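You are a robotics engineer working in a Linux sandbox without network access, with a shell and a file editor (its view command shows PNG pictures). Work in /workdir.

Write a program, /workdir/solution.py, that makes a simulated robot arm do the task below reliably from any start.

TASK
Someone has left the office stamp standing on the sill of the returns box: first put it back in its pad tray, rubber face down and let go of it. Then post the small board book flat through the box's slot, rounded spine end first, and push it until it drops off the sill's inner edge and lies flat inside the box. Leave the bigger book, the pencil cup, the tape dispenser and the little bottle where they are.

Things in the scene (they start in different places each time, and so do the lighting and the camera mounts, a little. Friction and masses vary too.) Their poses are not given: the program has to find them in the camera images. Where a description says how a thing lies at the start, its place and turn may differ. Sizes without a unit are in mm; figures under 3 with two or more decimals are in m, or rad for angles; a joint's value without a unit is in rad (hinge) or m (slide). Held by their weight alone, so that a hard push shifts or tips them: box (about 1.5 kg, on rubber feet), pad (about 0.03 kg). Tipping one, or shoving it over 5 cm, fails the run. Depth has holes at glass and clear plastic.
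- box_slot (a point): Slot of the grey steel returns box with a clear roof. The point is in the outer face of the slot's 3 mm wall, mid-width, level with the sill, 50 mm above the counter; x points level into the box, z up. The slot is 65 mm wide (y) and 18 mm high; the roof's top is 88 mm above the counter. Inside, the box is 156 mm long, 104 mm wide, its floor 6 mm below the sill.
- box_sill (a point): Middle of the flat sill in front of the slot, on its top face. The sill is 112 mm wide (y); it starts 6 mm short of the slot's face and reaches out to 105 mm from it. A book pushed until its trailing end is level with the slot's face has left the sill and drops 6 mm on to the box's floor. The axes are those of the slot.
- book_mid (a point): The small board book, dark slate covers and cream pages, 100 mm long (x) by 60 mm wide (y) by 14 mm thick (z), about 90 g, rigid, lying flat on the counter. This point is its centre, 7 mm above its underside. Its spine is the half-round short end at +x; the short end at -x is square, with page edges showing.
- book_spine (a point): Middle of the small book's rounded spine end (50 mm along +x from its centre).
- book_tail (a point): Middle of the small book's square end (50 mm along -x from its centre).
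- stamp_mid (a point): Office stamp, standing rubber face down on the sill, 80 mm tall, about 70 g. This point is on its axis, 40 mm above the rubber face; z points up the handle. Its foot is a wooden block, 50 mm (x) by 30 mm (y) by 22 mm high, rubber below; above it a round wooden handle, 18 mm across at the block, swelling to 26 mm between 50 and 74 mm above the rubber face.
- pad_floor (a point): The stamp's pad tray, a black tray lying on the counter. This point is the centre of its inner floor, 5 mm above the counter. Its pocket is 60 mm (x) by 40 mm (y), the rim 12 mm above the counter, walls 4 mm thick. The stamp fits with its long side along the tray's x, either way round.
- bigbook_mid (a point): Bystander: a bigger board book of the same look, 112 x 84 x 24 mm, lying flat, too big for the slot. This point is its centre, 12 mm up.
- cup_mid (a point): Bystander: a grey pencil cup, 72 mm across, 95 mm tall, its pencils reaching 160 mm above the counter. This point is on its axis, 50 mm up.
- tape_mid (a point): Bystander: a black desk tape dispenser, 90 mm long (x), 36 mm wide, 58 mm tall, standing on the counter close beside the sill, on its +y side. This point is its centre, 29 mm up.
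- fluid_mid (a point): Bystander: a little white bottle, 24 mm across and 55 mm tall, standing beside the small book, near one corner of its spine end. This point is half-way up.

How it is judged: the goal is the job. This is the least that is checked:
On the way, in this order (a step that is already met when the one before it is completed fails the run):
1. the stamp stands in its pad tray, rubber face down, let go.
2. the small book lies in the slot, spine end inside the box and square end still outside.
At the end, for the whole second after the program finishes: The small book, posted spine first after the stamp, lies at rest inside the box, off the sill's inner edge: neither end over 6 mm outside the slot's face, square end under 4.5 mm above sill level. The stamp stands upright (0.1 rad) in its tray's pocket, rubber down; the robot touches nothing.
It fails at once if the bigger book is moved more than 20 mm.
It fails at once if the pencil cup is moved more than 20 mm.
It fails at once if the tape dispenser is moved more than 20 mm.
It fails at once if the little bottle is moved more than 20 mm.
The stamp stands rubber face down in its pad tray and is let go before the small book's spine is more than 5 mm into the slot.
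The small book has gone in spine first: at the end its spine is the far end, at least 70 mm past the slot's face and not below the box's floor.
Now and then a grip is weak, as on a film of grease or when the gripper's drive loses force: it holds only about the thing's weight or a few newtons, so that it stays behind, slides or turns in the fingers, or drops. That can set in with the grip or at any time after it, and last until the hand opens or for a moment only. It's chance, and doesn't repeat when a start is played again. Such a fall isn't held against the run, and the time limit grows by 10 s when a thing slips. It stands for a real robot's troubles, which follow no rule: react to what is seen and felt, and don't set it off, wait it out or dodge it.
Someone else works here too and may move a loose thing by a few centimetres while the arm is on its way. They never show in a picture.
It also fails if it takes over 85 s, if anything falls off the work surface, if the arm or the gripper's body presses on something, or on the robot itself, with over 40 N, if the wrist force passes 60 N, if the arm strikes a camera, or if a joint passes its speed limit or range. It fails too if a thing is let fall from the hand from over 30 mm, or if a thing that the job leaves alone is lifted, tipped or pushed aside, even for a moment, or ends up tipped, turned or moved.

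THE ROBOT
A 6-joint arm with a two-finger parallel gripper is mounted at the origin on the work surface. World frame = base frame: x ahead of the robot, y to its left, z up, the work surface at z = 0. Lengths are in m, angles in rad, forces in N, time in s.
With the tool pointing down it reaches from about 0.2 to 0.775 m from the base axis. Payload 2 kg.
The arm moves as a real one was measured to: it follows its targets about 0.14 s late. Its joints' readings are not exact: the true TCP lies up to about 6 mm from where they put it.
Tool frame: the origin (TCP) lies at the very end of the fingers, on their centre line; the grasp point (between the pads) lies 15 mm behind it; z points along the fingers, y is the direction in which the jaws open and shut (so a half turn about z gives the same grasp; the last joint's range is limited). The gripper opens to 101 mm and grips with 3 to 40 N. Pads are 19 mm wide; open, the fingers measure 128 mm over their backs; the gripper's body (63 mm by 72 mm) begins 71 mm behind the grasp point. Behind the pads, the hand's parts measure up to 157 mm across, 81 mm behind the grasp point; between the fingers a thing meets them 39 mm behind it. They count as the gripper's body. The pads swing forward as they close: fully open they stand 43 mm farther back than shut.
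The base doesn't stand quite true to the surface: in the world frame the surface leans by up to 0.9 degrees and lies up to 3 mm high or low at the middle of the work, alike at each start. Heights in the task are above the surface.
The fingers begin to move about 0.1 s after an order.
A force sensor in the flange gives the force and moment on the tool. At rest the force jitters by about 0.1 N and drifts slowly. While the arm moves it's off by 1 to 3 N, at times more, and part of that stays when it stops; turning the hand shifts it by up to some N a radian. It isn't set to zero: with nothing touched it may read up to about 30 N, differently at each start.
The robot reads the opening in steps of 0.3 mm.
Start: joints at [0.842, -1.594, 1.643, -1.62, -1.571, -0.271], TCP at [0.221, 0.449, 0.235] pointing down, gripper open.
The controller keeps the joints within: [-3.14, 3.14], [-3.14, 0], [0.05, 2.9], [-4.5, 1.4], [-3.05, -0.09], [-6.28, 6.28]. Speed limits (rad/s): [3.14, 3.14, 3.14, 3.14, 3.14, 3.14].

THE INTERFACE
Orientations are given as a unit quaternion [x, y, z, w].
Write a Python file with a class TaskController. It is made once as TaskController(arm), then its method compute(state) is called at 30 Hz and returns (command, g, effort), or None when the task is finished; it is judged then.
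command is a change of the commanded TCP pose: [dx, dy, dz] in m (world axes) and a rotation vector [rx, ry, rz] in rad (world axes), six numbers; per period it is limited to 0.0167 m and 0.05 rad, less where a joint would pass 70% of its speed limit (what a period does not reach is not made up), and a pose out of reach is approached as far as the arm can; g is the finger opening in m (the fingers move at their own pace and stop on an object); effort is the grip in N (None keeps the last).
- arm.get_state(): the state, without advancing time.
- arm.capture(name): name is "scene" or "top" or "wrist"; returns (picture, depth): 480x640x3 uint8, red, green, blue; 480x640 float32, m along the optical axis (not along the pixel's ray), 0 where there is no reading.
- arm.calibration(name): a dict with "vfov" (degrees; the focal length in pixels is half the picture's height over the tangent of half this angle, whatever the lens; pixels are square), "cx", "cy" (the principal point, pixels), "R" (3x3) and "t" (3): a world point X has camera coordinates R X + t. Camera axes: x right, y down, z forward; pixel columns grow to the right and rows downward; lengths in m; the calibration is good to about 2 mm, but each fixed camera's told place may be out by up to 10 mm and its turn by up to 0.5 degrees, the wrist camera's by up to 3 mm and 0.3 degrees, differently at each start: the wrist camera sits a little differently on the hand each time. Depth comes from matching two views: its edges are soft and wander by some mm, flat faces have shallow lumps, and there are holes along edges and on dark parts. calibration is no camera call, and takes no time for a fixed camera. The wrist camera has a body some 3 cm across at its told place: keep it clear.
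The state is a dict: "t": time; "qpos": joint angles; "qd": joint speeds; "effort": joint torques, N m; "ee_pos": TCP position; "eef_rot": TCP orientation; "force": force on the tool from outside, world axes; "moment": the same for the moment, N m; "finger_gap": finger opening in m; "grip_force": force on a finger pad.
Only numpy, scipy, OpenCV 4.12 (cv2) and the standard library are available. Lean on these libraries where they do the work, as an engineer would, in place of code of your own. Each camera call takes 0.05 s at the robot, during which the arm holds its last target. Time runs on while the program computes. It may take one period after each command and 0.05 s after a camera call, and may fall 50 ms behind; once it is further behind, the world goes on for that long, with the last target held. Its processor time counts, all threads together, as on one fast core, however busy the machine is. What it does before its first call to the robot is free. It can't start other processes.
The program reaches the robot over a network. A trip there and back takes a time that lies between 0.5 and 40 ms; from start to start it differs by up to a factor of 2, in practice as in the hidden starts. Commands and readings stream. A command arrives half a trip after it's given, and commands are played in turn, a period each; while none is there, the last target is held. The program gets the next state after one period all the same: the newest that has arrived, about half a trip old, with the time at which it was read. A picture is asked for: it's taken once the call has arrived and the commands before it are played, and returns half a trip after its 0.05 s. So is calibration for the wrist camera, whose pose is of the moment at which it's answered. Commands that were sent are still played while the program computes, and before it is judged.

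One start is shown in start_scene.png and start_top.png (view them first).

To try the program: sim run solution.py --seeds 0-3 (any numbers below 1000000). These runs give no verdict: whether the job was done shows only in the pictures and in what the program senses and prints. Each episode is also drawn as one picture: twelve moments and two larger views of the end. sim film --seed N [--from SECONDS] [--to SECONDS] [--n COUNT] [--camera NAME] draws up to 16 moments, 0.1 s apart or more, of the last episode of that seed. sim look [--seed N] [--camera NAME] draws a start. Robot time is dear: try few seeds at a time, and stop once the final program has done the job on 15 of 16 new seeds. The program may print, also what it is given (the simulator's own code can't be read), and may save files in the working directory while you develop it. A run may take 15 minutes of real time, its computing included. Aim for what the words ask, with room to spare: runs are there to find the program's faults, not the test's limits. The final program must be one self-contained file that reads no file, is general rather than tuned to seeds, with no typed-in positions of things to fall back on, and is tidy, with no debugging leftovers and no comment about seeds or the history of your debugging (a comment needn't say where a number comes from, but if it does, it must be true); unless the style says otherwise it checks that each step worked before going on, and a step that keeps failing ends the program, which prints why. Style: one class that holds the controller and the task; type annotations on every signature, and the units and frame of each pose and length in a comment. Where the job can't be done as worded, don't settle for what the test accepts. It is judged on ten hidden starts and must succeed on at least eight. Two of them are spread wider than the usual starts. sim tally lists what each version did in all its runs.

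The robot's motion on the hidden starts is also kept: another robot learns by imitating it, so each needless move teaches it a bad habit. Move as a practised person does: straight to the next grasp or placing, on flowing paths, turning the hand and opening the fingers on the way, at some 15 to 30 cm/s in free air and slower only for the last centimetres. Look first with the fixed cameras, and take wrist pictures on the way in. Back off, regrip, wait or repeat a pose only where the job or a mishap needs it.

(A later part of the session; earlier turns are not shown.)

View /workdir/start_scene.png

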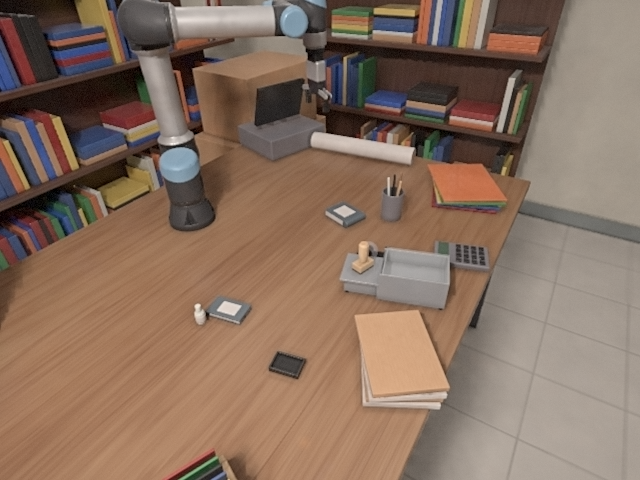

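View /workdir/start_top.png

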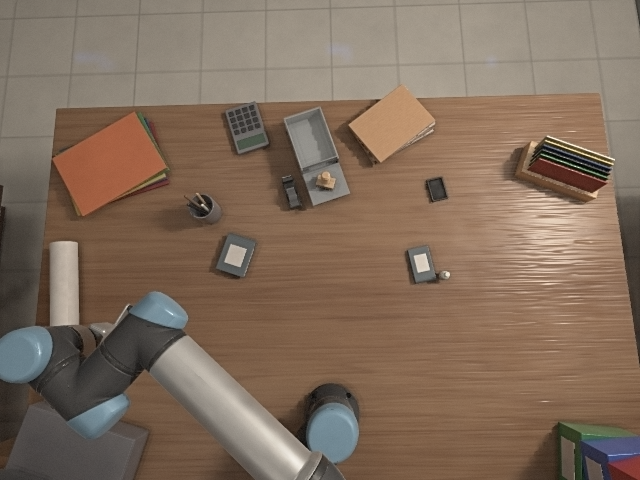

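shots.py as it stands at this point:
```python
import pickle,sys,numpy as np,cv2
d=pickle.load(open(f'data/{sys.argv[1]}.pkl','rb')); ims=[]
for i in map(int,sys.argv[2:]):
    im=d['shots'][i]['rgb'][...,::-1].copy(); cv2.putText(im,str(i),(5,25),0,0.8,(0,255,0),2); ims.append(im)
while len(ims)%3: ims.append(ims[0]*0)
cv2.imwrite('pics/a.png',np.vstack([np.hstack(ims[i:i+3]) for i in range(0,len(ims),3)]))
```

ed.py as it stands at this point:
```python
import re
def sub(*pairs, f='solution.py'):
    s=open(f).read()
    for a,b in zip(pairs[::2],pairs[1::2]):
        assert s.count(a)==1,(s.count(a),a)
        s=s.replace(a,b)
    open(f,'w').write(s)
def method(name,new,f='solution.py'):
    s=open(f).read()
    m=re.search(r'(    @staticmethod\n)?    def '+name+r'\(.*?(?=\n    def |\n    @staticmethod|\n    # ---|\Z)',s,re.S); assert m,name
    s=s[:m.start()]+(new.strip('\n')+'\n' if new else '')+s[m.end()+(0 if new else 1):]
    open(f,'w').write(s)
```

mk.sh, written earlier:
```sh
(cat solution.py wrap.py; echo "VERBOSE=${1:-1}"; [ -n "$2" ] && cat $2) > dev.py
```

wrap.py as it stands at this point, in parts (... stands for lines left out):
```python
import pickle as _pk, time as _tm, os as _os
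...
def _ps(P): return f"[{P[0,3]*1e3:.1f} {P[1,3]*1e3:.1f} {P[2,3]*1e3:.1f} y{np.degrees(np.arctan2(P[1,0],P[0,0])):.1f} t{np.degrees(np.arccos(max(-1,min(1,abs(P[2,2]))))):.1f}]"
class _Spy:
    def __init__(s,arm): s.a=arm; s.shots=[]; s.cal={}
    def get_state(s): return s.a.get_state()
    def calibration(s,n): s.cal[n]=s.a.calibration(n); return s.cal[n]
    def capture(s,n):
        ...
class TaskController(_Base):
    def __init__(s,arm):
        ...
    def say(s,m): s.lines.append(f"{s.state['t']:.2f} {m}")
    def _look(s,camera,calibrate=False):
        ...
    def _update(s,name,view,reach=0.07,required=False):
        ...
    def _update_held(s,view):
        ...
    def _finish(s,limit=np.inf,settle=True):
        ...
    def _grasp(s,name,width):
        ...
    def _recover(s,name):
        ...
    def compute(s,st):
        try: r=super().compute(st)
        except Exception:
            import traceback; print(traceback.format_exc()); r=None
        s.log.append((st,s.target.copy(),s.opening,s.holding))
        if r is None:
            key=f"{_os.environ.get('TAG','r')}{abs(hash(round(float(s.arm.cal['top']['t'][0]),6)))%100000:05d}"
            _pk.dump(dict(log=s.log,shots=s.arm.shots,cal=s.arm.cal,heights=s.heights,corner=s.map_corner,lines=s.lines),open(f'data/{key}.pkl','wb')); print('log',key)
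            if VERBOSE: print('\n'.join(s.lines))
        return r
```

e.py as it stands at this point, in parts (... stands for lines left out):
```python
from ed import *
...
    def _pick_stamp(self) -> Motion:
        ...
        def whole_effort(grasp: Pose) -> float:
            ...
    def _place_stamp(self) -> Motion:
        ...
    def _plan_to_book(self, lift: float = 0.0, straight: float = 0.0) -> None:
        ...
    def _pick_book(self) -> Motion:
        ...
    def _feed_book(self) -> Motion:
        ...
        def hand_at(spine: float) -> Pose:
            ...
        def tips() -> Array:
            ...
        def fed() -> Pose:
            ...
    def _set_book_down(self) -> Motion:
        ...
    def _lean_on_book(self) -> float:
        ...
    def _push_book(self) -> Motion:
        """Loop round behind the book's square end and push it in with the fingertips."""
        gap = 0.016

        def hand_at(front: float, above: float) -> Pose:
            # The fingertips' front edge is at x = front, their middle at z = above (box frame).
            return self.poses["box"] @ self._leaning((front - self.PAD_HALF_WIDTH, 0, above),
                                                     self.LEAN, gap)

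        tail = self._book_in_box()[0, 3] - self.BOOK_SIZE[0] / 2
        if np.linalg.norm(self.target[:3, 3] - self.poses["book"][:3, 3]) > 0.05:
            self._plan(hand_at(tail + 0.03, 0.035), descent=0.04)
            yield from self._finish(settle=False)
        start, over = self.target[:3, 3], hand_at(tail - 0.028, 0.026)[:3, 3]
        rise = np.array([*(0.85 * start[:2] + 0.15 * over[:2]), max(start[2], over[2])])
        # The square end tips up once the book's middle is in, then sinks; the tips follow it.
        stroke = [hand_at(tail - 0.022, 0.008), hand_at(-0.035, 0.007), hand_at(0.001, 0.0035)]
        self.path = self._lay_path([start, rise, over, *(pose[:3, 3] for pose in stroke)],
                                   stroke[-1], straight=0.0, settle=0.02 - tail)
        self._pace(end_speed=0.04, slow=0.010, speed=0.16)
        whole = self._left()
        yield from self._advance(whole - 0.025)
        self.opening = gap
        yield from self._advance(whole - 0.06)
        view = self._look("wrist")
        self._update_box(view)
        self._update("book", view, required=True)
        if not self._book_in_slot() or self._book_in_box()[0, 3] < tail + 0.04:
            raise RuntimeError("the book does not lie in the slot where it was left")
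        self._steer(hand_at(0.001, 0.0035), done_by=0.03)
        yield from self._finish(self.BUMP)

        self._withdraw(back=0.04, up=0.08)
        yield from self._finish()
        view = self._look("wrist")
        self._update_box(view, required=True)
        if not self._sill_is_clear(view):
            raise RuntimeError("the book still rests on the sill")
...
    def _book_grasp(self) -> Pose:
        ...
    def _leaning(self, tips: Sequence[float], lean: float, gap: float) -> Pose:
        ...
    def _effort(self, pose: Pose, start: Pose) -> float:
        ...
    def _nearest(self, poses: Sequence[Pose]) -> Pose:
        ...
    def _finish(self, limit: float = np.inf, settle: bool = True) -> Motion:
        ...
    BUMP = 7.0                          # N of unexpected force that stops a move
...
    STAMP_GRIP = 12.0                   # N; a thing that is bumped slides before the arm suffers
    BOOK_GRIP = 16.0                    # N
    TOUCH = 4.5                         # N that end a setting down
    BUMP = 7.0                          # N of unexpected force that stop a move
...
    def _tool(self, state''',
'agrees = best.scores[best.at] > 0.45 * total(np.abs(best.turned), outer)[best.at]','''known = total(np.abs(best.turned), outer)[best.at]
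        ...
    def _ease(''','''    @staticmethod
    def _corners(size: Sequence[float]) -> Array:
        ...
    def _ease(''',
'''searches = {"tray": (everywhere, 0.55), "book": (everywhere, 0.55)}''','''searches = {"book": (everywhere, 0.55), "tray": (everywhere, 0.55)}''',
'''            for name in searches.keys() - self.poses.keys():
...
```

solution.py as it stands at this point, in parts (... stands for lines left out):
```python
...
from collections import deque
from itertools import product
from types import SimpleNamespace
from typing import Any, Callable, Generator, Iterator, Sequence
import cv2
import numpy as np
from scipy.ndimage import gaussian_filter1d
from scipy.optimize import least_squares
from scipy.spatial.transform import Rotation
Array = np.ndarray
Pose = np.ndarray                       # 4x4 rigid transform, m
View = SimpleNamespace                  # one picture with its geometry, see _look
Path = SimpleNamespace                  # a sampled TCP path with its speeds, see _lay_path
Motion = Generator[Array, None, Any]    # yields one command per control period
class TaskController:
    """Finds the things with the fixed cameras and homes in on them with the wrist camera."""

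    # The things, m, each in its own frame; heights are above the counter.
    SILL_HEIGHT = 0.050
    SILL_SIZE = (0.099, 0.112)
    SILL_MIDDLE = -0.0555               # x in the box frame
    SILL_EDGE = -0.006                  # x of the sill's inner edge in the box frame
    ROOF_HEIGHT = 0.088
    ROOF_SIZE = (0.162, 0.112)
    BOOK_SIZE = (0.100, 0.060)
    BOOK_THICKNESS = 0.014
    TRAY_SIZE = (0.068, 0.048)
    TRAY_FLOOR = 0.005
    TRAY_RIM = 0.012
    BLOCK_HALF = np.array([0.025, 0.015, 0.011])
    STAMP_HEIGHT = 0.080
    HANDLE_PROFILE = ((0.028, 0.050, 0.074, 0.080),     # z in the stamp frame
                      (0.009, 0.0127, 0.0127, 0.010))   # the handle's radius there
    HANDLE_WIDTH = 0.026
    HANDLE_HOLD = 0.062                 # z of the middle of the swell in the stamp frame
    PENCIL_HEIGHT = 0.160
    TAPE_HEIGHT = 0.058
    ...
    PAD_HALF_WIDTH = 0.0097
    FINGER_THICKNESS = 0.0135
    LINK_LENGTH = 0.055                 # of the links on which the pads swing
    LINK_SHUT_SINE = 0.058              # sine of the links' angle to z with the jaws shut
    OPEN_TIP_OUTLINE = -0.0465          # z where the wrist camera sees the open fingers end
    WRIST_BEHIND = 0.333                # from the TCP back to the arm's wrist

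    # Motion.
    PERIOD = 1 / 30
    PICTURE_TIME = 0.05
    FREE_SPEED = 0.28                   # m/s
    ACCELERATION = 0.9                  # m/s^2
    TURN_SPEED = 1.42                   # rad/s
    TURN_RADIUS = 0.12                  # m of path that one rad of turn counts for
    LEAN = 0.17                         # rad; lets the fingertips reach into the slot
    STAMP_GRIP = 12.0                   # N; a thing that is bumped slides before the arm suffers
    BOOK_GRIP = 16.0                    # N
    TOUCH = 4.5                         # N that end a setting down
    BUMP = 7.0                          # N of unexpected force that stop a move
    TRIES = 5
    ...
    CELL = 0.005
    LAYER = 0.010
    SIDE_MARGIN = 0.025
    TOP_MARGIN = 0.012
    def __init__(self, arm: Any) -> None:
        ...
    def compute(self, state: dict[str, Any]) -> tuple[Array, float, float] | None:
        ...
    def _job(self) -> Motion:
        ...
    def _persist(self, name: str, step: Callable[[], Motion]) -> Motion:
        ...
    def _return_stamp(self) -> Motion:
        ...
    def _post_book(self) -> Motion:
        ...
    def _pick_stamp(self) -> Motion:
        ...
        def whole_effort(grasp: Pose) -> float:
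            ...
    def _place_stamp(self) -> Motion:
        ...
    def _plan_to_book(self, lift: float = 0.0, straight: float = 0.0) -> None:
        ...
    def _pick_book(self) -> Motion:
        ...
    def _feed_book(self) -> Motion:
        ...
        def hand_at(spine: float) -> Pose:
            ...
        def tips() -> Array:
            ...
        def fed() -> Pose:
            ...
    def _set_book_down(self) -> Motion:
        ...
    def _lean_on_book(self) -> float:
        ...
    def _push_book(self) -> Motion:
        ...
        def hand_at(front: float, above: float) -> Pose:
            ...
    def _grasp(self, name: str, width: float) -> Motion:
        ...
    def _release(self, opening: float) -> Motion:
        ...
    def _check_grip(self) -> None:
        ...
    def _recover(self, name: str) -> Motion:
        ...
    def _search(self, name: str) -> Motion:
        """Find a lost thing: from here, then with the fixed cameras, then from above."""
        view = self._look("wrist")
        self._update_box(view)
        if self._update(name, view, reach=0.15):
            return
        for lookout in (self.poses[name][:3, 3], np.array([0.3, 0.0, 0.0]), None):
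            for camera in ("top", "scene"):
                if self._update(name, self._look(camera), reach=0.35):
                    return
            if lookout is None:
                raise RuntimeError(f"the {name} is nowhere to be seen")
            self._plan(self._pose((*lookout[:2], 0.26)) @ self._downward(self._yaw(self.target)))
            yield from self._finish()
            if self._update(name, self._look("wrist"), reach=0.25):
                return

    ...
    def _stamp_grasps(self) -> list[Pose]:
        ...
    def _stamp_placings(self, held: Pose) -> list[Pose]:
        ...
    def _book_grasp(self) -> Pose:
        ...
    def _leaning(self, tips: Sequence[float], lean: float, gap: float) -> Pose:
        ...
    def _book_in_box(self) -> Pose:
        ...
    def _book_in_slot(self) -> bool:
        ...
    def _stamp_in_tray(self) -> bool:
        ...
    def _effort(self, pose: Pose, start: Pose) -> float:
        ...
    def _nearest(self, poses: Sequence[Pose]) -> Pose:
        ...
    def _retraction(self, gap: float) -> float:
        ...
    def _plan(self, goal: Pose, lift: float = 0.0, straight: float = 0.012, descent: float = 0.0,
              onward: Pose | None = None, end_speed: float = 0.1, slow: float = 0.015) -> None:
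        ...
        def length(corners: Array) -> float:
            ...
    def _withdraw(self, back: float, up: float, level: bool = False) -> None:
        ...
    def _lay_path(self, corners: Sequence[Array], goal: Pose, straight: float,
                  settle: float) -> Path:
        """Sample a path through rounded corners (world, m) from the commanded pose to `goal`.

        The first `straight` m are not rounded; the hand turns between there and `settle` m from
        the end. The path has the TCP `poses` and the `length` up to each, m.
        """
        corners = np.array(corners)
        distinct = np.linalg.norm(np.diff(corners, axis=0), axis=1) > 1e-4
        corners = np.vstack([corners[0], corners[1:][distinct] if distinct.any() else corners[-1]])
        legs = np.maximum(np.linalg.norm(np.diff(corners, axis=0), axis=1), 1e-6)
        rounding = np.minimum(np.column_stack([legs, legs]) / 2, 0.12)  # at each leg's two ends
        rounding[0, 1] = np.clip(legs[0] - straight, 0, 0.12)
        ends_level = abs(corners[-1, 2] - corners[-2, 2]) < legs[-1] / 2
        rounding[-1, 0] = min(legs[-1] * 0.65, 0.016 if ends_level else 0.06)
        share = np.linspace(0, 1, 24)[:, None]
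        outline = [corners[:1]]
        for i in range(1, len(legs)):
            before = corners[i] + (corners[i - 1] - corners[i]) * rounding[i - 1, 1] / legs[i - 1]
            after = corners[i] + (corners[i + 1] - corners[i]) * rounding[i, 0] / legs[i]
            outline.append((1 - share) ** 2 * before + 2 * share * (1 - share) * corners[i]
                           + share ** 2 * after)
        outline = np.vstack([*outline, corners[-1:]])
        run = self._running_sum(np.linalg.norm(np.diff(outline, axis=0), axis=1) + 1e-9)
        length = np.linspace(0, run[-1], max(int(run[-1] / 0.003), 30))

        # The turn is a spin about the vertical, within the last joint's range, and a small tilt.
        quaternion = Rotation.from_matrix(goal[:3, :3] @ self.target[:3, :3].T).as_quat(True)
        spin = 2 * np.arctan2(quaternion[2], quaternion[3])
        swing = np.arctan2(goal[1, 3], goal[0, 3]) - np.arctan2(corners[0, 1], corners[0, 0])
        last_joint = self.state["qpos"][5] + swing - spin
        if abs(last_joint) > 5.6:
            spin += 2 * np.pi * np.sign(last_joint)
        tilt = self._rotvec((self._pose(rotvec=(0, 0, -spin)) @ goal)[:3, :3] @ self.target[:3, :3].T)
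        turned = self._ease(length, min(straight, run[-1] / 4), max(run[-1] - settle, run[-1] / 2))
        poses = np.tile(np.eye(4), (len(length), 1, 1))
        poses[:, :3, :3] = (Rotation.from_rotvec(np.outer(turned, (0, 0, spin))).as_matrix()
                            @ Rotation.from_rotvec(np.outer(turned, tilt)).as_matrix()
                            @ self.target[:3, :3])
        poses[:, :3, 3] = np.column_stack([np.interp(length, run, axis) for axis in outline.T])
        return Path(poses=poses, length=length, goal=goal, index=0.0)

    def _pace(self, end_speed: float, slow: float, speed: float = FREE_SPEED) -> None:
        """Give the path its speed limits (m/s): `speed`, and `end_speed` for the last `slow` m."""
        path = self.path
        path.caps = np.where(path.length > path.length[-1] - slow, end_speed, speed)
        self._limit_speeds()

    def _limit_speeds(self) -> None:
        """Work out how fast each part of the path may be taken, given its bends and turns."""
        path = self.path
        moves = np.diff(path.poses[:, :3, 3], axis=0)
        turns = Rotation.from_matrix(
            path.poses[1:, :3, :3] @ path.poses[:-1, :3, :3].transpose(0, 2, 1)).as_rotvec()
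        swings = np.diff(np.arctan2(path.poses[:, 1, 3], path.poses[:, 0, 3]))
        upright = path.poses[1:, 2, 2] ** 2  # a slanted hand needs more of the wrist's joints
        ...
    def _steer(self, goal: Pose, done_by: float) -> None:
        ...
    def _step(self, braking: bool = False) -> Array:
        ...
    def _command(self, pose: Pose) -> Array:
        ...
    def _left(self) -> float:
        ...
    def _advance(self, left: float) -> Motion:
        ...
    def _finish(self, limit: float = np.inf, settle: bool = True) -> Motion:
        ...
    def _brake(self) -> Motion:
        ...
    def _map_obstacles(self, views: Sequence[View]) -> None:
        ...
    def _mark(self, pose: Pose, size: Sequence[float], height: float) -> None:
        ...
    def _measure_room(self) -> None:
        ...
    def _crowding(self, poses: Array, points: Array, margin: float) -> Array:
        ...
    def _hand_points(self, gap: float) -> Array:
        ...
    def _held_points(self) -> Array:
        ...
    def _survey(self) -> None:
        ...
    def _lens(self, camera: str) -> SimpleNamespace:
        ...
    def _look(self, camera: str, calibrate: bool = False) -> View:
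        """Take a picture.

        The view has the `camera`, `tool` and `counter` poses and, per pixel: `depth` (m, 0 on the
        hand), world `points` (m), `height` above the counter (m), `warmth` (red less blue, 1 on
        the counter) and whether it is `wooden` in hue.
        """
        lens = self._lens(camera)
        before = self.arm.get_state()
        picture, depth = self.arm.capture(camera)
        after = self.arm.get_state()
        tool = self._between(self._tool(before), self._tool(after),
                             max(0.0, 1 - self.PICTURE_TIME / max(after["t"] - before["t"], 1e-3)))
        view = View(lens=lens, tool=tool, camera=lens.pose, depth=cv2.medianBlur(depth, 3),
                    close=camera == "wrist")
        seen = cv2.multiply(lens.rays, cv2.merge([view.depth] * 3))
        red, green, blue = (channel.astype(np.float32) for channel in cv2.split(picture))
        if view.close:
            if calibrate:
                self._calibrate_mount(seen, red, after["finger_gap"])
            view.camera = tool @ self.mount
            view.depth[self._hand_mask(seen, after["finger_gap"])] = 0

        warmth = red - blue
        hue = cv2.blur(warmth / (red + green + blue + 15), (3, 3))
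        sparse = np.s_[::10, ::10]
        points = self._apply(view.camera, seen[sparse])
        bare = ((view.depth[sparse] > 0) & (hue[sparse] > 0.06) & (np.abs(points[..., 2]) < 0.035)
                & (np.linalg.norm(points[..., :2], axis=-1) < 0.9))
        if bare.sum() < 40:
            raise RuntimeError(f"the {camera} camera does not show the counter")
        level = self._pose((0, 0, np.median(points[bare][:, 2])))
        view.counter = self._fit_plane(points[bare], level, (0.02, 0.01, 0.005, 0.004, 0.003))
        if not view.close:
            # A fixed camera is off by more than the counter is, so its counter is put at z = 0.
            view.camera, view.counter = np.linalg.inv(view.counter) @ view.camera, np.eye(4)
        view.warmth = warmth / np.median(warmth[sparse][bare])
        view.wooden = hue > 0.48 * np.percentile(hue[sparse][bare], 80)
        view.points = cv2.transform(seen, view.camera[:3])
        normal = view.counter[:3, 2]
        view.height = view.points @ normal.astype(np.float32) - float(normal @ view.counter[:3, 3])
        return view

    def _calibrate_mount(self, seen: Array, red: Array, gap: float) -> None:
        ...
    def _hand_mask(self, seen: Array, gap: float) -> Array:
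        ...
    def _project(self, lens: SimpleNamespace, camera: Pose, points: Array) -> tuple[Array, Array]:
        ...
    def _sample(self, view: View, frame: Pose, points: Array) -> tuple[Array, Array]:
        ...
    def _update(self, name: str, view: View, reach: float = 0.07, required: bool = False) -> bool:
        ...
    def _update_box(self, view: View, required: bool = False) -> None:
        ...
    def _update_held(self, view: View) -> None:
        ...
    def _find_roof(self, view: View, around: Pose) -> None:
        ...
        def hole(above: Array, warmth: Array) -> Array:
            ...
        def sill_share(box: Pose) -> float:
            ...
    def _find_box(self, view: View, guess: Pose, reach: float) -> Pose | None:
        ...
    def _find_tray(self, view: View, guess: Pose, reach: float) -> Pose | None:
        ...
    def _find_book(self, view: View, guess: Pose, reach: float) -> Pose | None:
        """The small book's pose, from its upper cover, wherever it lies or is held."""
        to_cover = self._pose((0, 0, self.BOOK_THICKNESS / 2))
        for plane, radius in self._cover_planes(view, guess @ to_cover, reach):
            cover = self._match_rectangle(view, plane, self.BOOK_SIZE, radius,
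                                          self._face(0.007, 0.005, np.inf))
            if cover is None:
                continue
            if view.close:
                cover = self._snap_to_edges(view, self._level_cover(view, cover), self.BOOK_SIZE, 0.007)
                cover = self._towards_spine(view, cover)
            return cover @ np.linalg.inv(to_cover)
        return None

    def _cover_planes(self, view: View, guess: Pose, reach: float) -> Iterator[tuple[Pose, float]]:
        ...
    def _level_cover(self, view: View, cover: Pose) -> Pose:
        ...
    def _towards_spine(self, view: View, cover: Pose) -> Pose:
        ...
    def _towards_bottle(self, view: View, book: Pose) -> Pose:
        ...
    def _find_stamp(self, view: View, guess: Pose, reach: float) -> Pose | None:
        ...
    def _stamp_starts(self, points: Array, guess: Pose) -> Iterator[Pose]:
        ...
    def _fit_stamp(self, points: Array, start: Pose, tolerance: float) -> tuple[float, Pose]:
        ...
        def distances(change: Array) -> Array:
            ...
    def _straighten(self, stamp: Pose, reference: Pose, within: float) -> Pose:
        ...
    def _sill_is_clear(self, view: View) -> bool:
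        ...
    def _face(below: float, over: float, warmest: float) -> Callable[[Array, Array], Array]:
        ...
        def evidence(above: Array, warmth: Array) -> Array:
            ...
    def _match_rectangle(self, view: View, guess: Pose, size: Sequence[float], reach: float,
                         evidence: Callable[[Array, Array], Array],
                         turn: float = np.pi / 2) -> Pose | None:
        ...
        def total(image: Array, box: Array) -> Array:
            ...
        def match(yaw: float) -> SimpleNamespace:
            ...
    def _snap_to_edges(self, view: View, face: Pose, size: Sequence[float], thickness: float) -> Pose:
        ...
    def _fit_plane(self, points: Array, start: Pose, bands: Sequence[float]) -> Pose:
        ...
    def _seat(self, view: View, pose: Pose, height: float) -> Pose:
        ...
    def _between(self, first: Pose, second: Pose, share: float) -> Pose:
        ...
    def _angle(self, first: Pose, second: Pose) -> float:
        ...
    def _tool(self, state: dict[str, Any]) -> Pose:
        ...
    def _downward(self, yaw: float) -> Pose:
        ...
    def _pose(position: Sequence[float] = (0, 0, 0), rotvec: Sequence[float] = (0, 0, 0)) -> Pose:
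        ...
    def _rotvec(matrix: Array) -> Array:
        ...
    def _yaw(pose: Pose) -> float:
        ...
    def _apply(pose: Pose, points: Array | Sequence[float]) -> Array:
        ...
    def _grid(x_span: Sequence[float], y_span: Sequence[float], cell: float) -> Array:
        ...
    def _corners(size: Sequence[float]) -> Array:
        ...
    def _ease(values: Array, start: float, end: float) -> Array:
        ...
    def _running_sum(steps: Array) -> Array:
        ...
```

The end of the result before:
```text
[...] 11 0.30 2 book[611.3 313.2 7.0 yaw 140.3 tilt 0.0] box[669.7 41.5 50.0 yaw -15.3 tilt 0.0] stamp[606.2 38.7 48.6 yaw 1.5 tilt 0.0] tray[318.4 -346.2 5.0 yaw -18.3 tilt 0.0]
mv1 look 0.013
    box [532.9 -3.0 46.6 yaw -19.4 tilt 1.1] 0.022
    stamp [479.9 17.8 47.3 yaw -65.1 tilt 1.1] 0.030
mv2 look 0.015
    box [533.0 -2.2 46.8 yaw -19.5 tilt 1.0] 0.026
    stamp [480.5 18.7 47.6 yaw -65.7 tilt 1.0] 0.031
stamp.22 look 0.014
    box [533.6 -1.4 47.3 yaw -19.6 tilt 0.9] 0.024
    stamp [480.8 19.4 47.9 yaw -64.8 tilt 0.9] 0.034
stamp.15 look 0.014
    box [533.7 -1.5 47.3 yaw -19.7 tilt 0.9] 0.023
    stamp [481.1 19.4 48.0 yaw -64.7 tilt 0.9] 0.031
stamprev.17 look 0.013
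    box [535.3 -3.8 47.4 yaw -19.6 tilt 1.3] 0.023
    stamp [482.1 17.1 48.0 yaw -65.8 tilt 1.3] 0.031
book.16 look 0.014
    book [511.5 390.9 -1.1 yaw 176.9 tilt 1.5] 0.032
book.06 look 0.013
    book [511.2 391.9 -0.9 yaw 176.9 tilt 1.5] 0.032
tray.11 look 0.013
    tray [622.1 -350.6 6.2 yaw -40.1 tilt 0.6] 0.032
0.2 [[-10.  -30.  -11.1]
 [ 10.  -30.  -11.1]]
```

```bash
cd /workdir; sh mk.sh; sim run dev.py --seeds 0,8
```

```text
seed 0: ran (19.36 s, 0.07 s of it while the program computed)
  peaks (forces smoothed over 0.04 s; joint_speed as a share of its limit): {'wrist_N': 3.69, 'joint_speed': 0.39}
  printed:
    Done: the stamp is in its tray and the book is in the box.
    log r15995
    0.00 look#0 top tcp [221.0 448.5 235.0 y63.8 t0.0]
    0.00 look#1 wrist tcp [221.0 448.5 235.0 y63.8 t0.0]
    2.01 look#2 wrist tcp [445.8 89.2 189.8 y100.6 t0.0]
    2.01     box [532.3 -2.4 47.7 y-19.7 t1.4] d[-7.5 -6.3 -2.3 y1.6 t1.4]
    2.01     stamp [479.0 18.5 48.5 y115.7 t1.4] d[6.2 9.2 -0.1 y-1.6 t1.4]
    2.37 look#3 wrist tcp [479.7 28.5 151.5 y104.7 t0.7]
    2.37     box [533.8 -3.5 47.2 y-19.6 t1.4] d[1.8 -0.5 -0.5 y0.1 t0.0]
    2.37     stamp [480.7 17.9 48.0 y115.4 t1.4] d[-1.3 -1.3 -0.5 y-0.3 t0.0]
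    2.83 finish limit 7.0 hit False maxF 2.3 end [ 0.5 -0.5 -1.1] err 5.7
    3.40 grasped stamp gap 25.2 grip 13.2
    5.10 look#4 wrist tcp [576.7 -309.3 134.4 y125.1 t0.1]
    5.10     held [0.0 -0.2 44.8 y-10.4 t0.0] -> [-0.4 0.1 44.6 y-11.1 t0.0]
    5.10     tray NOT FOUND
    5.37 look#5 wrist tcp [608.3 -344.7 109.1 y126.6 t0.1]
    5.37     held [-0.4 0.1 44.6 y-11.1 t0.0] -> [-0.4 -0.1 44.6 y-10.2 t0.0]
    5.37     tray [622.5 -353.0 5.9 y-40.0 t1.1] d[3.1 4.8 0.9 y2.8 t1.1]
    6.13 finish limit 4.5 hit False maxF 1.2 end [-0.   0.2 -0.8] err 0.5
    6.60 look#6 wrist tcp [622.6 -351.9 68.5 y129.7 t1.1]
    6.60     tray [623.1 -353.1 6.6 y-40.1 t1.1] d[0.5 0.2 0.7 y-0.1 t0.1]
    6.60     stamp [622.5 -352.6 5.5 y139.1 t1.1] d[0.0 -0.5 -1.1 y-0.9 t0.1]
    9.30 look#7 wrist tcp [518.4 317.4 83.1 y178.1 t9.4]
    9.30     book [511.8 389.5 -1.0 y176.8 t1.5] d[-3.1 -0.7 -8.0 y-3.2 t1.5]
    9.69 look#8 wrist tcp [509.5 385.2 33.2 y178.0 t10.0]
    9.69     book [511.3 391.9 -0.6 y177.0 t1.6] d[0.7 -2.3 0.5 y0.2 t0.1]
    10.12 finish limit 7.0 hit False maxF 2.6 end [-0.   1.1 -1.9] err 5.3
    10.53 grasped book gap 59.3 grip 16.8
    13.29 look#9 wrist tcp [469.5 78.6 101.7 y-8.9 t9.3]
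    13.29     held [0.4 -0.0 -13.7 y0.0 t9.7] -> [0.3 0.0 -13.8 y0.0 t9.9]
    13.29     box [533.6 -2.4 46.8 y-19.4 t1.0] d[-0.5 1.0 -0.4 y0.2 t0.4]
    13.69 look#10 wrist tcp [462.8 24.1 69.3 y-19.2 t9.4]
    13.69     held [0.3 0.0 -13.8 y0.0 t9.9] -> [1.3 0.0 -13.6 y0.0 t9.9]
    13.69     box [534.9 -1.9 47.2 y-19.5 t0.9] d[1.0 0.9 0.5 y-0.1 t0.1]
    14.93 finish limit 7.0 hit False maxF 1.4 end [ 0.4 -0.1 -0.7] err 0.5
    15.56 look#11 wrist tcp [487.2 15.0 68.7 y-19.4 t9.5]
    15.56     box [533.9 -1.6 47.0 y-19.4 t0.9] d[-1.0 -0.0 -0.2 y0.1 t0.0]
    15.56     book [514.8 5.2 54.8 y-19.5 t0.9] d[-0.0 -0.0 -0.7 y0.0 t0.0]
    17.09 finish limit 7.0 hit False maxF 2.6 end [-1.5  0.8  1.2] err 0.5
    17.99 finish limit inf hit False maxF 3.1 end [ 0.8  0.2 -0.6] err 0.5
    17.99 look#12 wrist tcp [488.3 14.5 129.4 y-19.3 t9.3]
    17.99     box [533.8 -1.6 47.2 y-19.6 t0.9] d[-0.1 0.0 0.1 y-0.2 t0.0]
seed 8: ran (18.83 s, 0.07 s of it while the program computed)
  peaks (forces smoothed over 0.04 s; joint_speed as a share of its limit): {'wrist_N': 3.39, 'joint_speed': 0.52}; upsets: ['pad was moved 16 mm at 4.8 s']
  printed:
    Done: the stamp is in its tray and the book is in the box.
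    log r29672
    0.00 look#0 top tcp [221.0 448.5 235.0 y63.8 t0.0]
    0.00 look#1 wrist tcp [221.0 448.5 235.0 y63.8 t0.0]
    1.81 look#2 wrist tcp [449.5 160.7 190.0 y86.7 t0.0]
    1.81     box [553.2 102.6 46.6 y11.2 t1.2] d[-2.7 2.9 -3.4 y2.0 t1.2]
    1.81     stamp [493.8 103.7 47.5 y83.0 t1.2] d[5.5 5.5 -1.2 y-0.4 t1.2]
    2.17 look#3 wrist tcp [491.0 109.3 148.3 y89.8 t0.6]
    2.17     box [554.4 102.7 46.0 y11.3 t1.2] d[1.1 -0.2 -0.7 y0.1 t0.1]
    2.17     stamp [495.3 103.0 46.9 y84.6 t1.2] d[-0.6 -1.5 -0.6 y1.5 t0.1]
    2.60 finish limit 7.0 hit False maxF 2.0 end [ 0.  -0.6 -1.4] err 7.1
    3.17 grasped stamp gap 25.2 grip 11.9
    5.07 look#4 wrist tcp [410.1 -314.7 129.9 y159.1 t0.1]
    5.07     held [0.0 0.0 44.8 y5.4 t0.0] -> [0.4 0.2 44.8 y6.8 t0.0]
    5.07     tray [408.3 -361.2 7.2 y-19.7 t0.6] d[4.6 21.3 2.2 y1.7 t0.6]
    5.37 look#5 wrist tcp [402.9 -361.2 107.5 y164.4 t0.2]
    5.37     held [0.4 0.2 44.8 y6.8 t0.0] -> [0.4 0.2 44.7 y6.9 t0.0]
    5.37     tray [408.9 -359.8 7.3 y-19.8 t0.6] d[0.1 1.6 0.1 y-0.1 t0.0]
    6.13 finish limit 4.5 hit False maxF 1.9 end [ 0.6  0.  -0.4] err 0.4
    6.60 look#6 wrist tcp [409.5 -359.7 70.1 y167.1 t0.6]
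    6.60     tray [408.8 -360.1 7.9 y-19.9 t0.6] d[0.0 -0.4 0.6 y-0.1 t0.0]
    6.60     stamp [408.6 -360.2 6.8 y158.8 t0.6] d[0.0 0.6 -1.1 y-1.4 t0.1]
    9.17 look#7 wrist tcp [535.9 269.8 82.9 y179.5 t9.3]
    9.17     book [547.3 343.5 -0.5 y-178.0 t1.2] d[3.6 -5.1 -7.5 y2.0 t1.2]
    9.57 look#8 wrist tcp [546.5 337.2 33.0 y-178.9 t10.0]
    9.57     book [546.7 342.8 0.2 y-177.7 t1.2] d[0.6 0.7 0.6 y0.3 t0.1]
    10.00 finish limit 7.0 hit False maxF 1.9 end [ 0.2 -0.4 -1.3] err 4.9
    10.40 grasped book gap 59.3 grip 17.0
    12.87 look#9 wrist tcp [483.2 100.3 127.5 y20.1 t9.1]
    12.87     held [0.6 -0.0 -13.7 y-0.0 t9.7] -> [0.5 0.0 -13.7 y0.0 t9.9]
    12.87     box [553.4 102.4 45.1 y11.2 t1.2] d[-1.0 -0.1 -0.9 y-0.1 t0.2]
    13.20 look#10 wrist tcp [480.9 87.9 74.2 y11.8 t9.0]
    13.20     held [0.5 0.0 -13.7 y0.0 t9.9] -> [0.5 0.0 -13.7 y0.0 t9.9]
    13.20     box [554.3 103.4 47.0 y11.4 t1.2] d[1.0 0.8 1.9 y0.1 t0.0]
    14.39 finish limit 7.0 hit False maxF 1.7 end [-0.3  0.   0.3] err 0.5
    15.03 look#11 wrist tcp [504.9 93.5 69.2 y11.5 t9.0]
    15.03     box [552.2 103.1 45.4 y11.2 t1.3] d[-2.0 0.1 -1.7 y-0.2 t0.0]
    15.03     book [533.8 98.4 53.4 y11.4 t1.3] d[1.0 -1.0 -2.2 y0.0 t0.0]
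    16.56 finish limit 7.0 hit False maxF 2.5 end [-1.   0.   1.1] err 0.6
    17.46 finish limit inf hit False maxF 2.1 end [ 0.4 -0.4 -0.5] err 0.5
    17.46 look#12 wrist tcp [504.7 93.8 128.2 y11.3 t8.9]
    17.46     box [552.8 103.2 45.5 y11.5 t1.3] d[0.5 -0.0 0.1 y0.3 t0.0]
seed 0 drawn, picture: /workdir/pics/film_17_0.png
seed 8 drawn, picture: /workdir/pics/film_17_8.png
2 run
```

View /workdir/pics/film_17_8.png

```bash
cd /workdir; python3 shots.py r29672 4 5 7 8 9 10 11 12; cat > plot.py <<'E'
import pickle,sys,numpy as np,cv2
from scipy.spatial.transform import Rotation as R
tiles=[]
for key in sys.argv[1:]:
    d=pickle.load(open(f'data/{key}.pkl','rb')); L=d['log']
    t=np.array([l[0]['t'] for l in L]); p=np.array([l[0]['ee_pos'] for l in L]); r=R.from_quat([l[0]['eef_rot'] for l in L])
    dt=np.maximum(np.diff(t),1e-3); v=np.linalg.norm(np.diff(p,axis=0),axis=1)/dt; w=(r[1:]*r[:-1].inv()).magnitude()/dt; g=np.array([l[0]['finger_gap'] for l in L])
    im=np.full((420,1400,3),255,np.uint8); T=max(20,t[-1])
    for y in np.arange(0,0.4,0.05): cv2.line(im,(0,int(410-y*1100)),(1400,int(410-y*1100)),(220,220,220))
    for x in range(int(T)+1): cv2.putText(im,str(x),(int(x/T*1390),418),0,0.35,(0,0,0))
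    for tt,y,c in ((t[1:],v,(0,0,255)),(t[1:],w/10,(0,160,0)),(t,p[:,2],(255,0,0)),(t,g,(0,0,0))):
        cv2.polylines(im,[np.c_[tt/T*1390,410-y*1100].astype(np.int32)],False,c,1,cv2.LINE_AA)
    cv2.putText(im,key+' red speed, green turn/10, blue z, black gap',(5,15),0,0.5,(0,0,0))
    m=cv2.resize(cv2.applyColorMap(np.clip(d['heights'][::-1,::-1]*1400,0,255).astype(np.uint8),cv2.COLORMAP_TURBO),None,fx=2,fy=2,interpolation=0)
    c=(p[:,:2]-d['corner'])/0.005; cv2.polylines(m,[np.c_[560-c[:,1]*2,420-c[:,0]*2].astype(np.int32)],False,(255,255,255),1,cv2.LINE_AA)
    tiles.append(np.hstack([im,m]))
cv2.imwrite('pics/b.png',np.vstack(tiles))
E
python3 plot.py r15995 r29672
```

View /workdir/pics/a.png

View /workdir/pics/b.png

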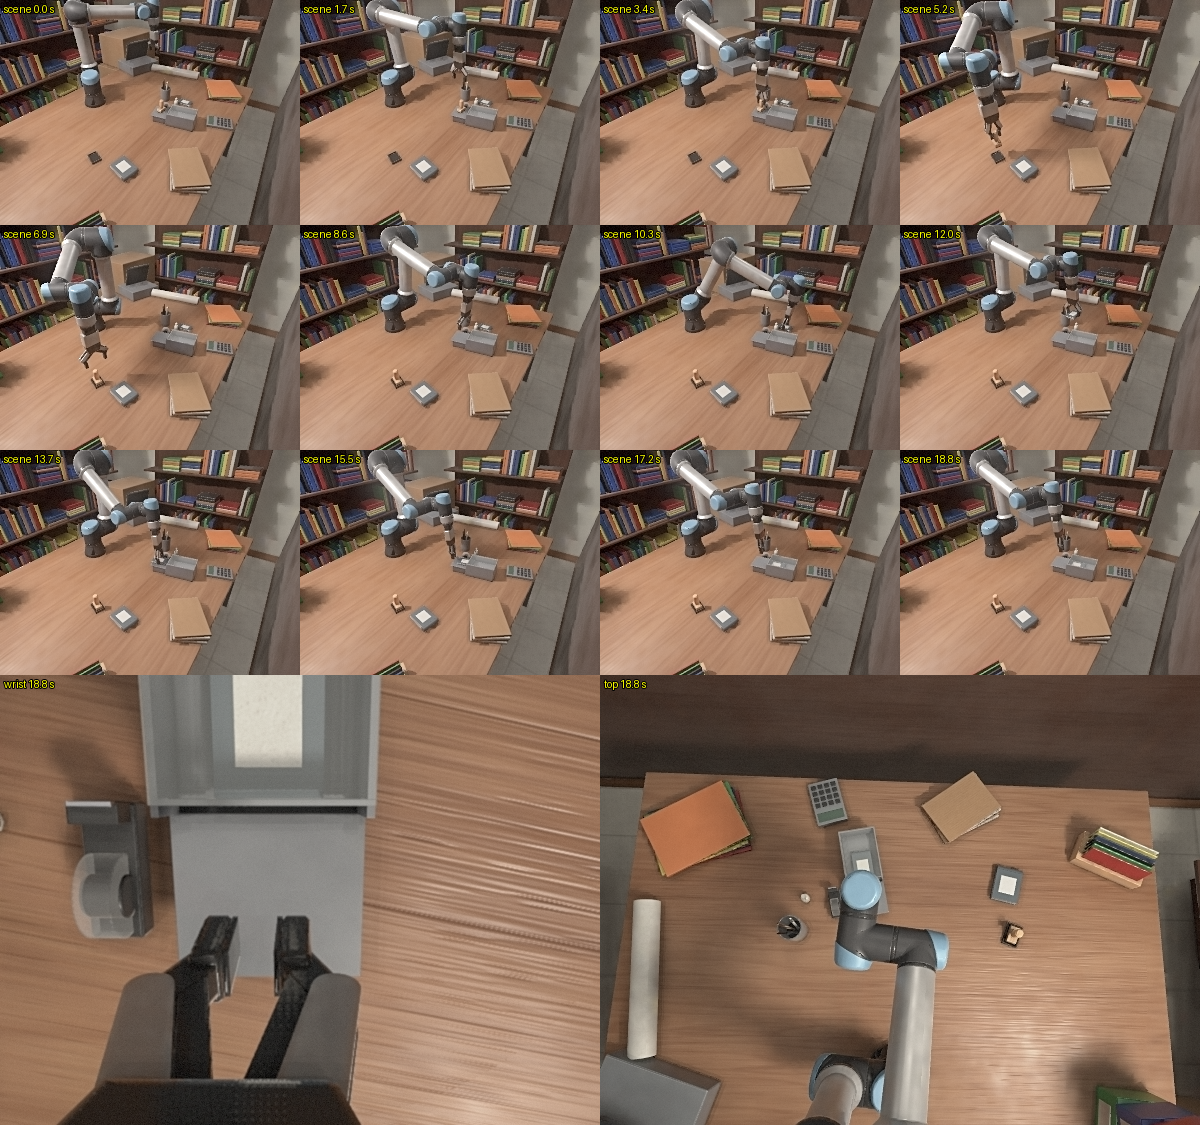

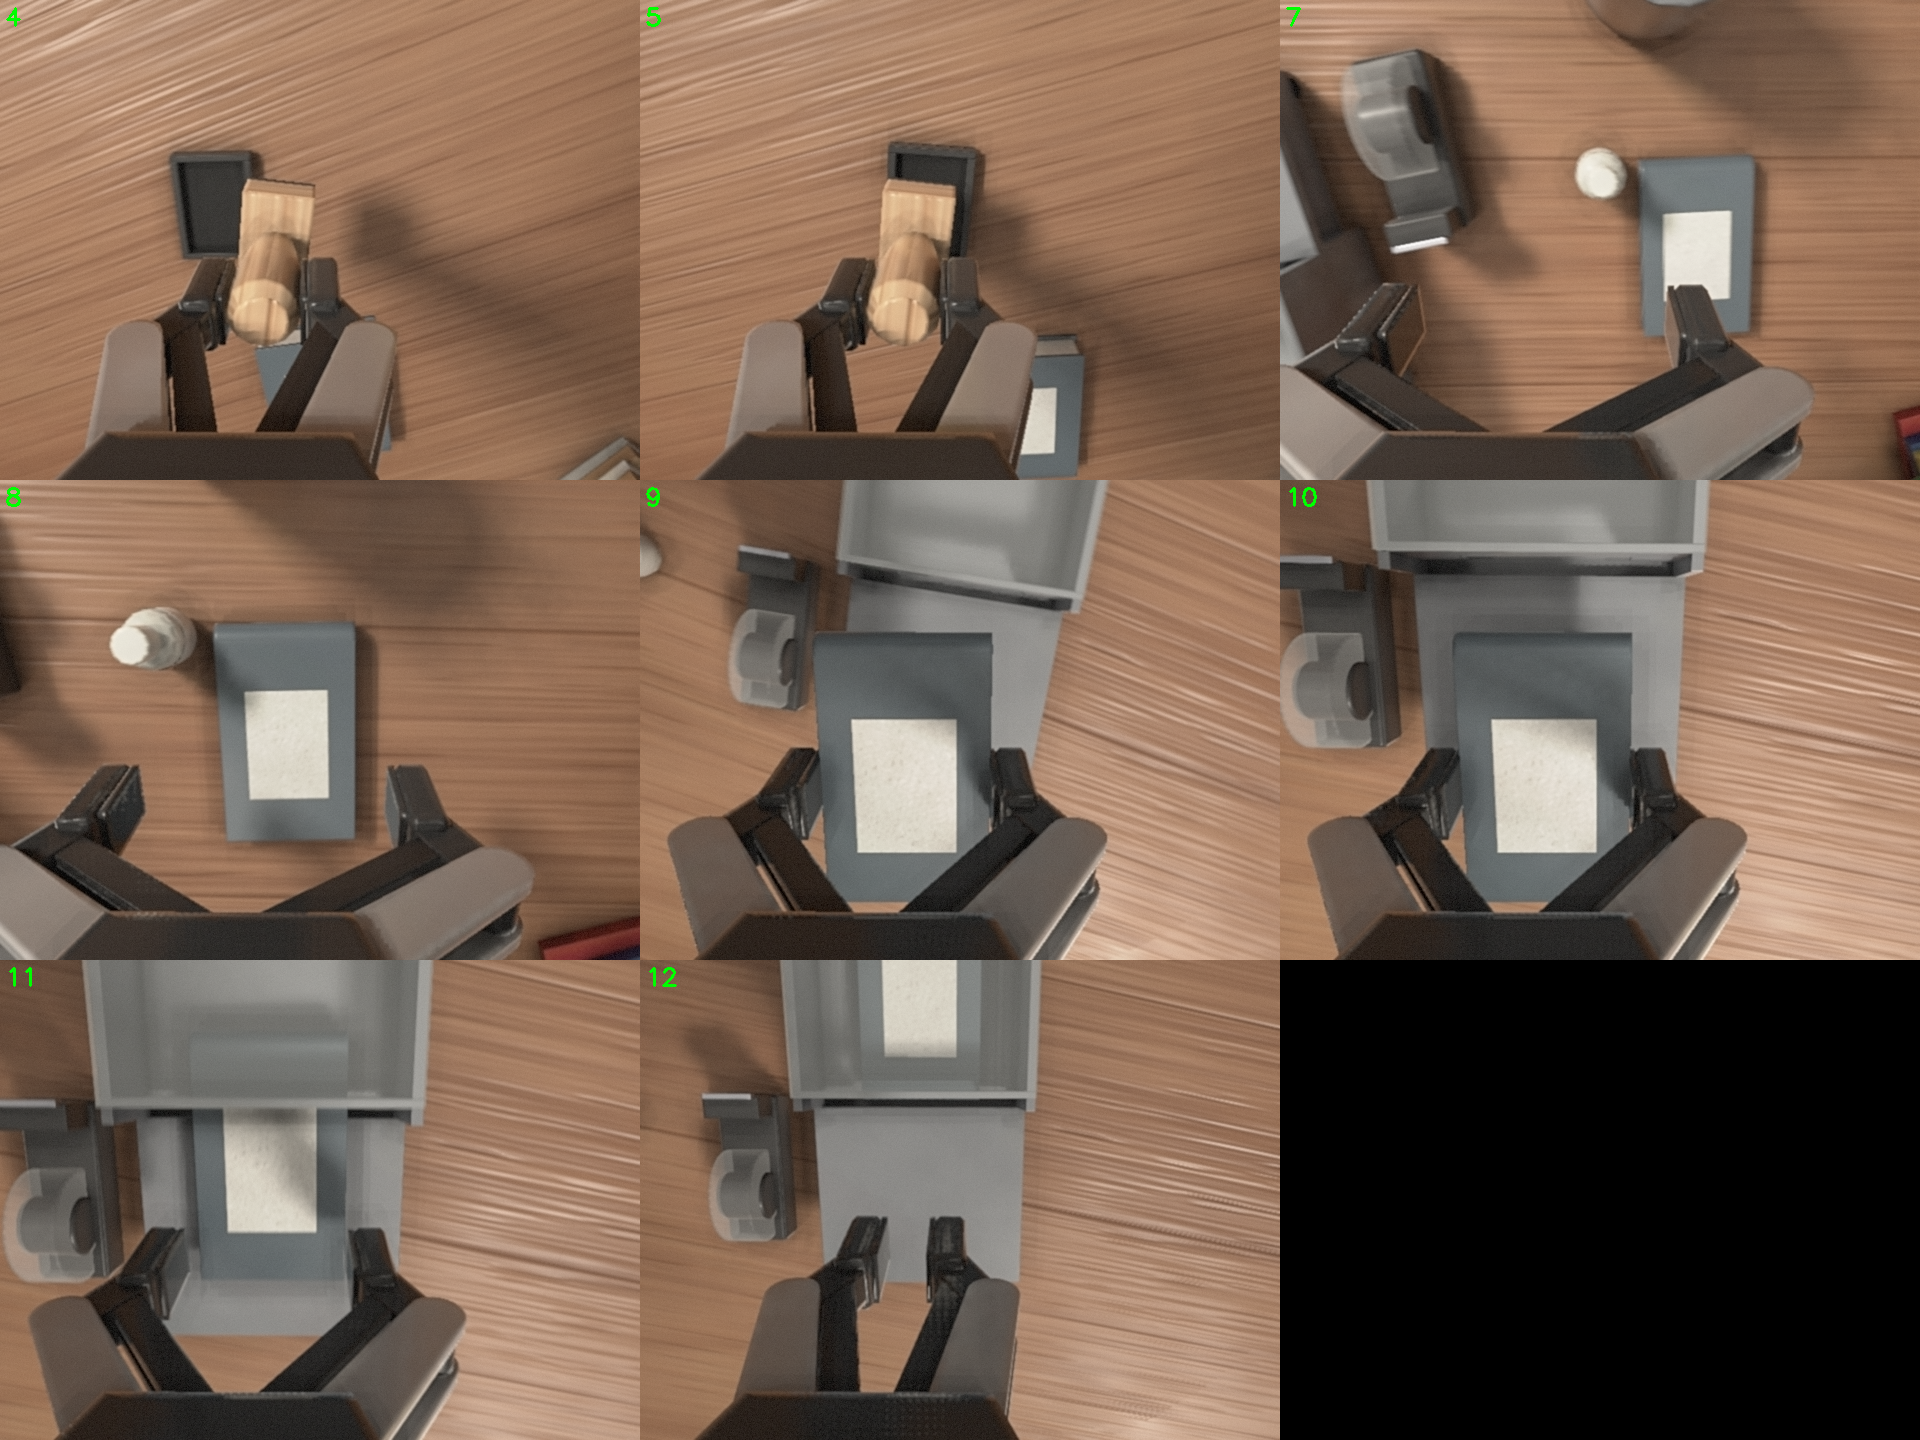

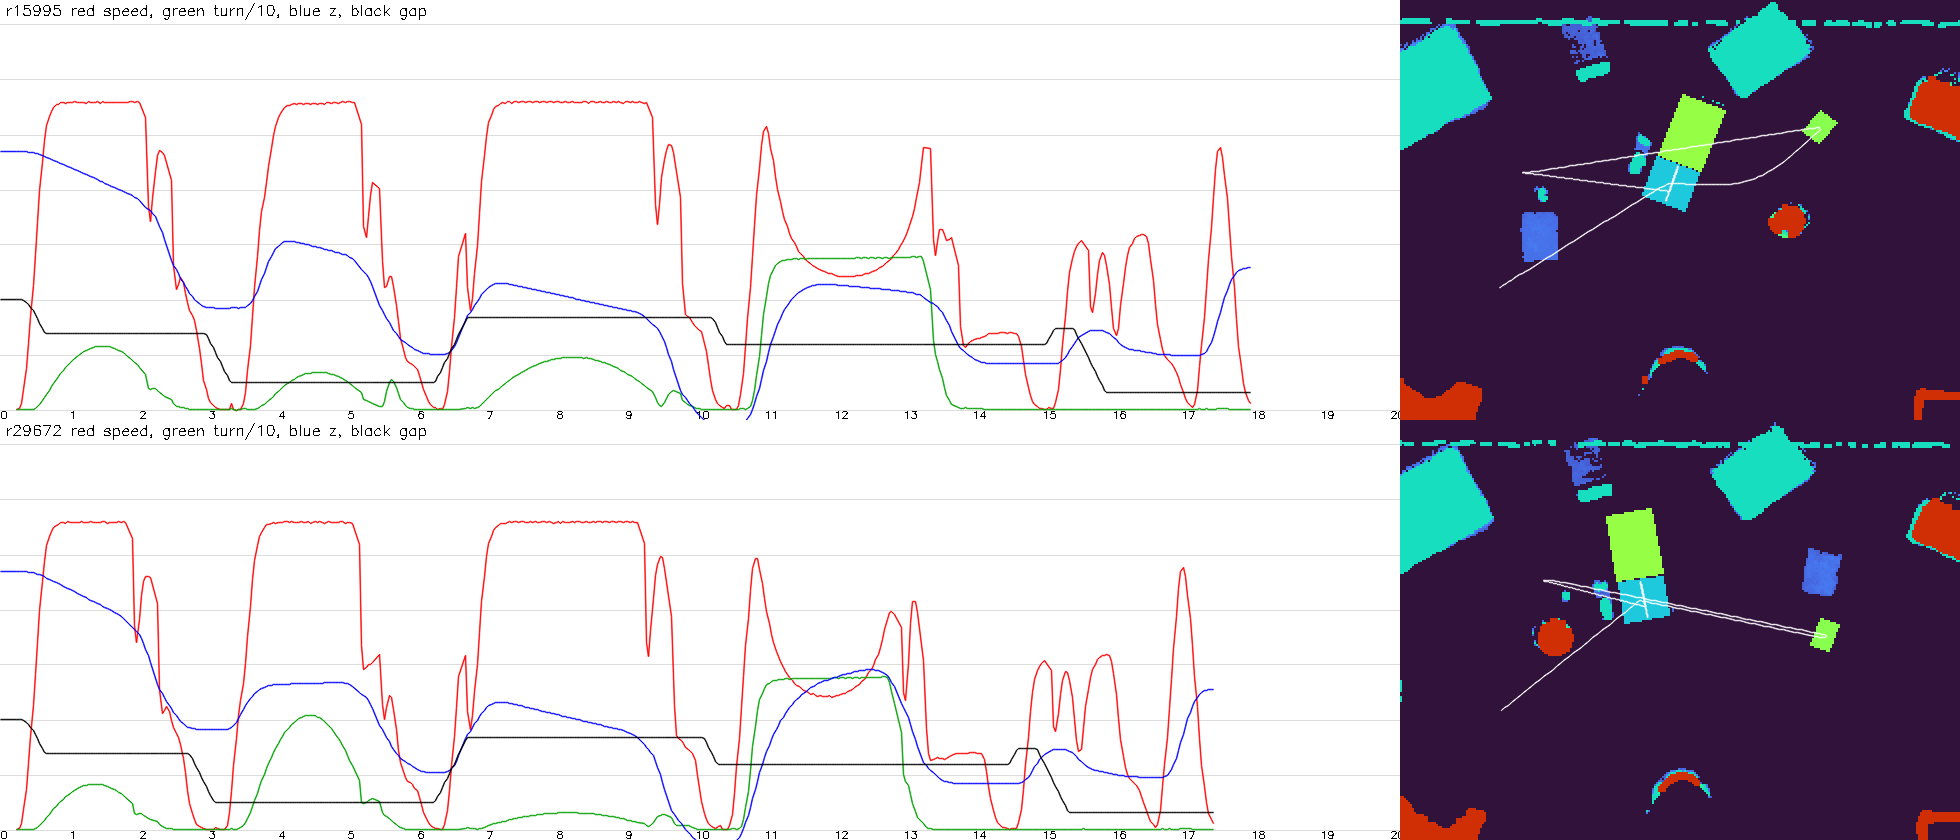

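```bash
cd /workdir; cat > e.py <<'E'
from ed import *
method('_pace','''
    def _pace(self, end_speed: float, slow: float, speed: float = FREE_SPEED) -> None:
        """Limit the path to `speed`, easing down to `end_speed` for the last `slow` m (m/s)."""
        path = self.path
        easing = np.interp(path.length[-1] - slow - path.length, (0, 0.03, 0.08, 0.12),
                           (end_speed, 0.13, 0.19, self.FREE_SPEED))
        path.caps = np.clip(easing, end_speed, speed)
        self._limit_speeds()
''')
method('_sill_is_clear','''
    def _book_on_sill(self, view: View) -> Array:
        """The x values (box frame, m) at which a book is seen on the sill, in line with the slot."""
        grid = self._grid((-0.11, -0.003), (-0.02, 0.02), 0.001)
        above, _ = self._sample(view, self.poses["box"] @ self._pose((0, 0, self.BOOK_THICKNESS)), grid)
        return grid[0, np.mean((above > -0.003) & (above < 0.010), axis=0) > 0.5, 0]
''')
sub('''        if not self._sill_is_clear(view):
''','''        if len(self._book_on_sill(view)) > 2:
''',
'''        to_cover = self._pose((0, 0, self.BOOK_THICKNESS / 2))
''','''        to_cover = self._pose((0, 0, self.BOOK_THICKNESS / 2))
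        if view.close and not self.holding and "book" in self.poses and self._book_in_slot():
            # The roof hides the part that is in, but the slot holds the book in line.
            seen = self._book_on_sill(view)
            if len(seen) > 2 and seen[-1] > -0.008 and seen[0] > 0.005 - self.BOOK_SIZE[0]:
                return self.poses["box"] @ self._pose((seen[0] + self.BOOK_SIZE[0] / 2, 0, 0)) @ to_cover
''',
'''    SILL_EDGE = -0.006                  # x of the sill's inner edge in the box frame
''','',
'''        turned = self._ease(length, min(straight, run[-1] / 4), max(run[-1] - settle, run[-1] / 2))
''','''        first, last = min(straight, run[-1] / 4), max(run[-1] - settle, run[-1] / 2)
        ramp = (last - first) / 5
        turned = np.cumsum(self._ease(length, first, first + ramp) - self._ease(length, last - ramp, last))
        turned /= turned[-1]
''',
'PICTURE_TIME = 0.05\n','PICTURE_AGE = 0.047                 # s from the exposure to the state read after it\n','self.PICTURE_TIME','self.PICTURE_AGE',
'self._update(name, self._look(camera), reach=0.35)','self._update(name, self._look(camera), reach=0.55)')
E
python3 e.py; sh mk.sh 0; sim run dev.py --seeds 1-7,9
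```

```text
seed 1: ran (18.8 s, 0.07 s of it while the program computed)
  peaks (forces smoothed over 0.04 s; joint_speed as a share of its limit): {'wrist_N': 4.09, 'joint_speed': 0.59}
  printed:
    Done: the stamp is in its tray and the book is in the box.
    log r37456
seed 2: ran (17.92 s, 0.08 s of it while the program computed)
  peaks (forces smoothed over 0.04 s; joint_speed as a share of its limit): {'wrist_N': 6.09, 'joint_speed': 0.42}; upsets: ['pad was moved 19 mm at 4.3 s']
  printed:
    Done: the stamp is in its tray and the book is in the box.
    log r73326
seed 3: ran (19.94 s, 0.07 s of it while the program computed)
  peaks (forces smoothed over 0.04 s; joint_speed as a share of its limit): {'wrist_N': 3.0, 'joint_speed': 0.44}; upsets: ['pad was moved 25 mm at 4.8 s']
  printed:
    Done: the stamp is in its tray and the book is in the box.
    log r14260
seed 4: ran (19.73 s, 0.07 s of it while the program computed)
  peaks (forces smoothed over 0.04 s; joint_speed as a share of its limit): {'wrist_N': 4.98, 'joint_speed': 0.69}
  printed:
    Done: the stamp is in its tray and the book is in the box.
    log r95568
seed 5: ran (19.32 s, 0.07 s of it while the program computed)
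  peaks (forces smoothed over 0.04 s; joint_speed as a share of its limit): {'wrist_N': 3.58, 'joint_speed': 0.58}
  printed:
    Done: the stamp is in its tray and the book is in the box.
    log r56476
seed 6: ran (20.49 s, 0.09 s of it while the program computed)
  peaks (forces smoothed over 0.04 s; joint_speed as a share of its limit): {'wrist_N': 3.72, 'joint_speed': 0.51}
  printed:
    Done: the stamp is in its tray and the book is in the box.
    log r37460
seed 7: ran (22.37 s, 0.08 s of it while the program computed)
  peaks (forces smoothed over 0.04 s; joint_speed as a share of its limit): {'wrist_N': 3.85, 'joint_speed': 0.55}
  printed:
    10.6 s: the book slipped out of the fingers; recovering.
    Done: the stamp is in its tray and the book is in the box.
    log r51808
seed 9: ran (19.13 s, 0.1 s of it while the program computed)
  peaks (forces smoothed over 0.04 s; joint_speed as a share of its limit): {'wrist_N': 2.83, 'joint_speed': 0.42}; upsets: ['pad was moved 22 mm at 4.7 s']
  printed:
    Done: the stamp is in its tray and the book is in the box.
    log r87376
seed 1 drawn, picture: /workdir/pics/film_25_1.png
seed 2 drawn, picture: /workdir/pics/film_25_2.png
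seed 3 drawn, picture: /workdir/pics/film_25_3.png
seed 4 drawn, picture: /workdir/pics/film_25_4.png
seed 5 drawn, picture: /workdir/pics/film_25_5.png
seed 6 drawn, picture: /workdir/pics/film_25_6.png
seed 7 drawn, picture: /workdir/pics/film_25_7.png
seed 9 drawn, picture: /workdir/pics/film_25_9.png
8 run
```

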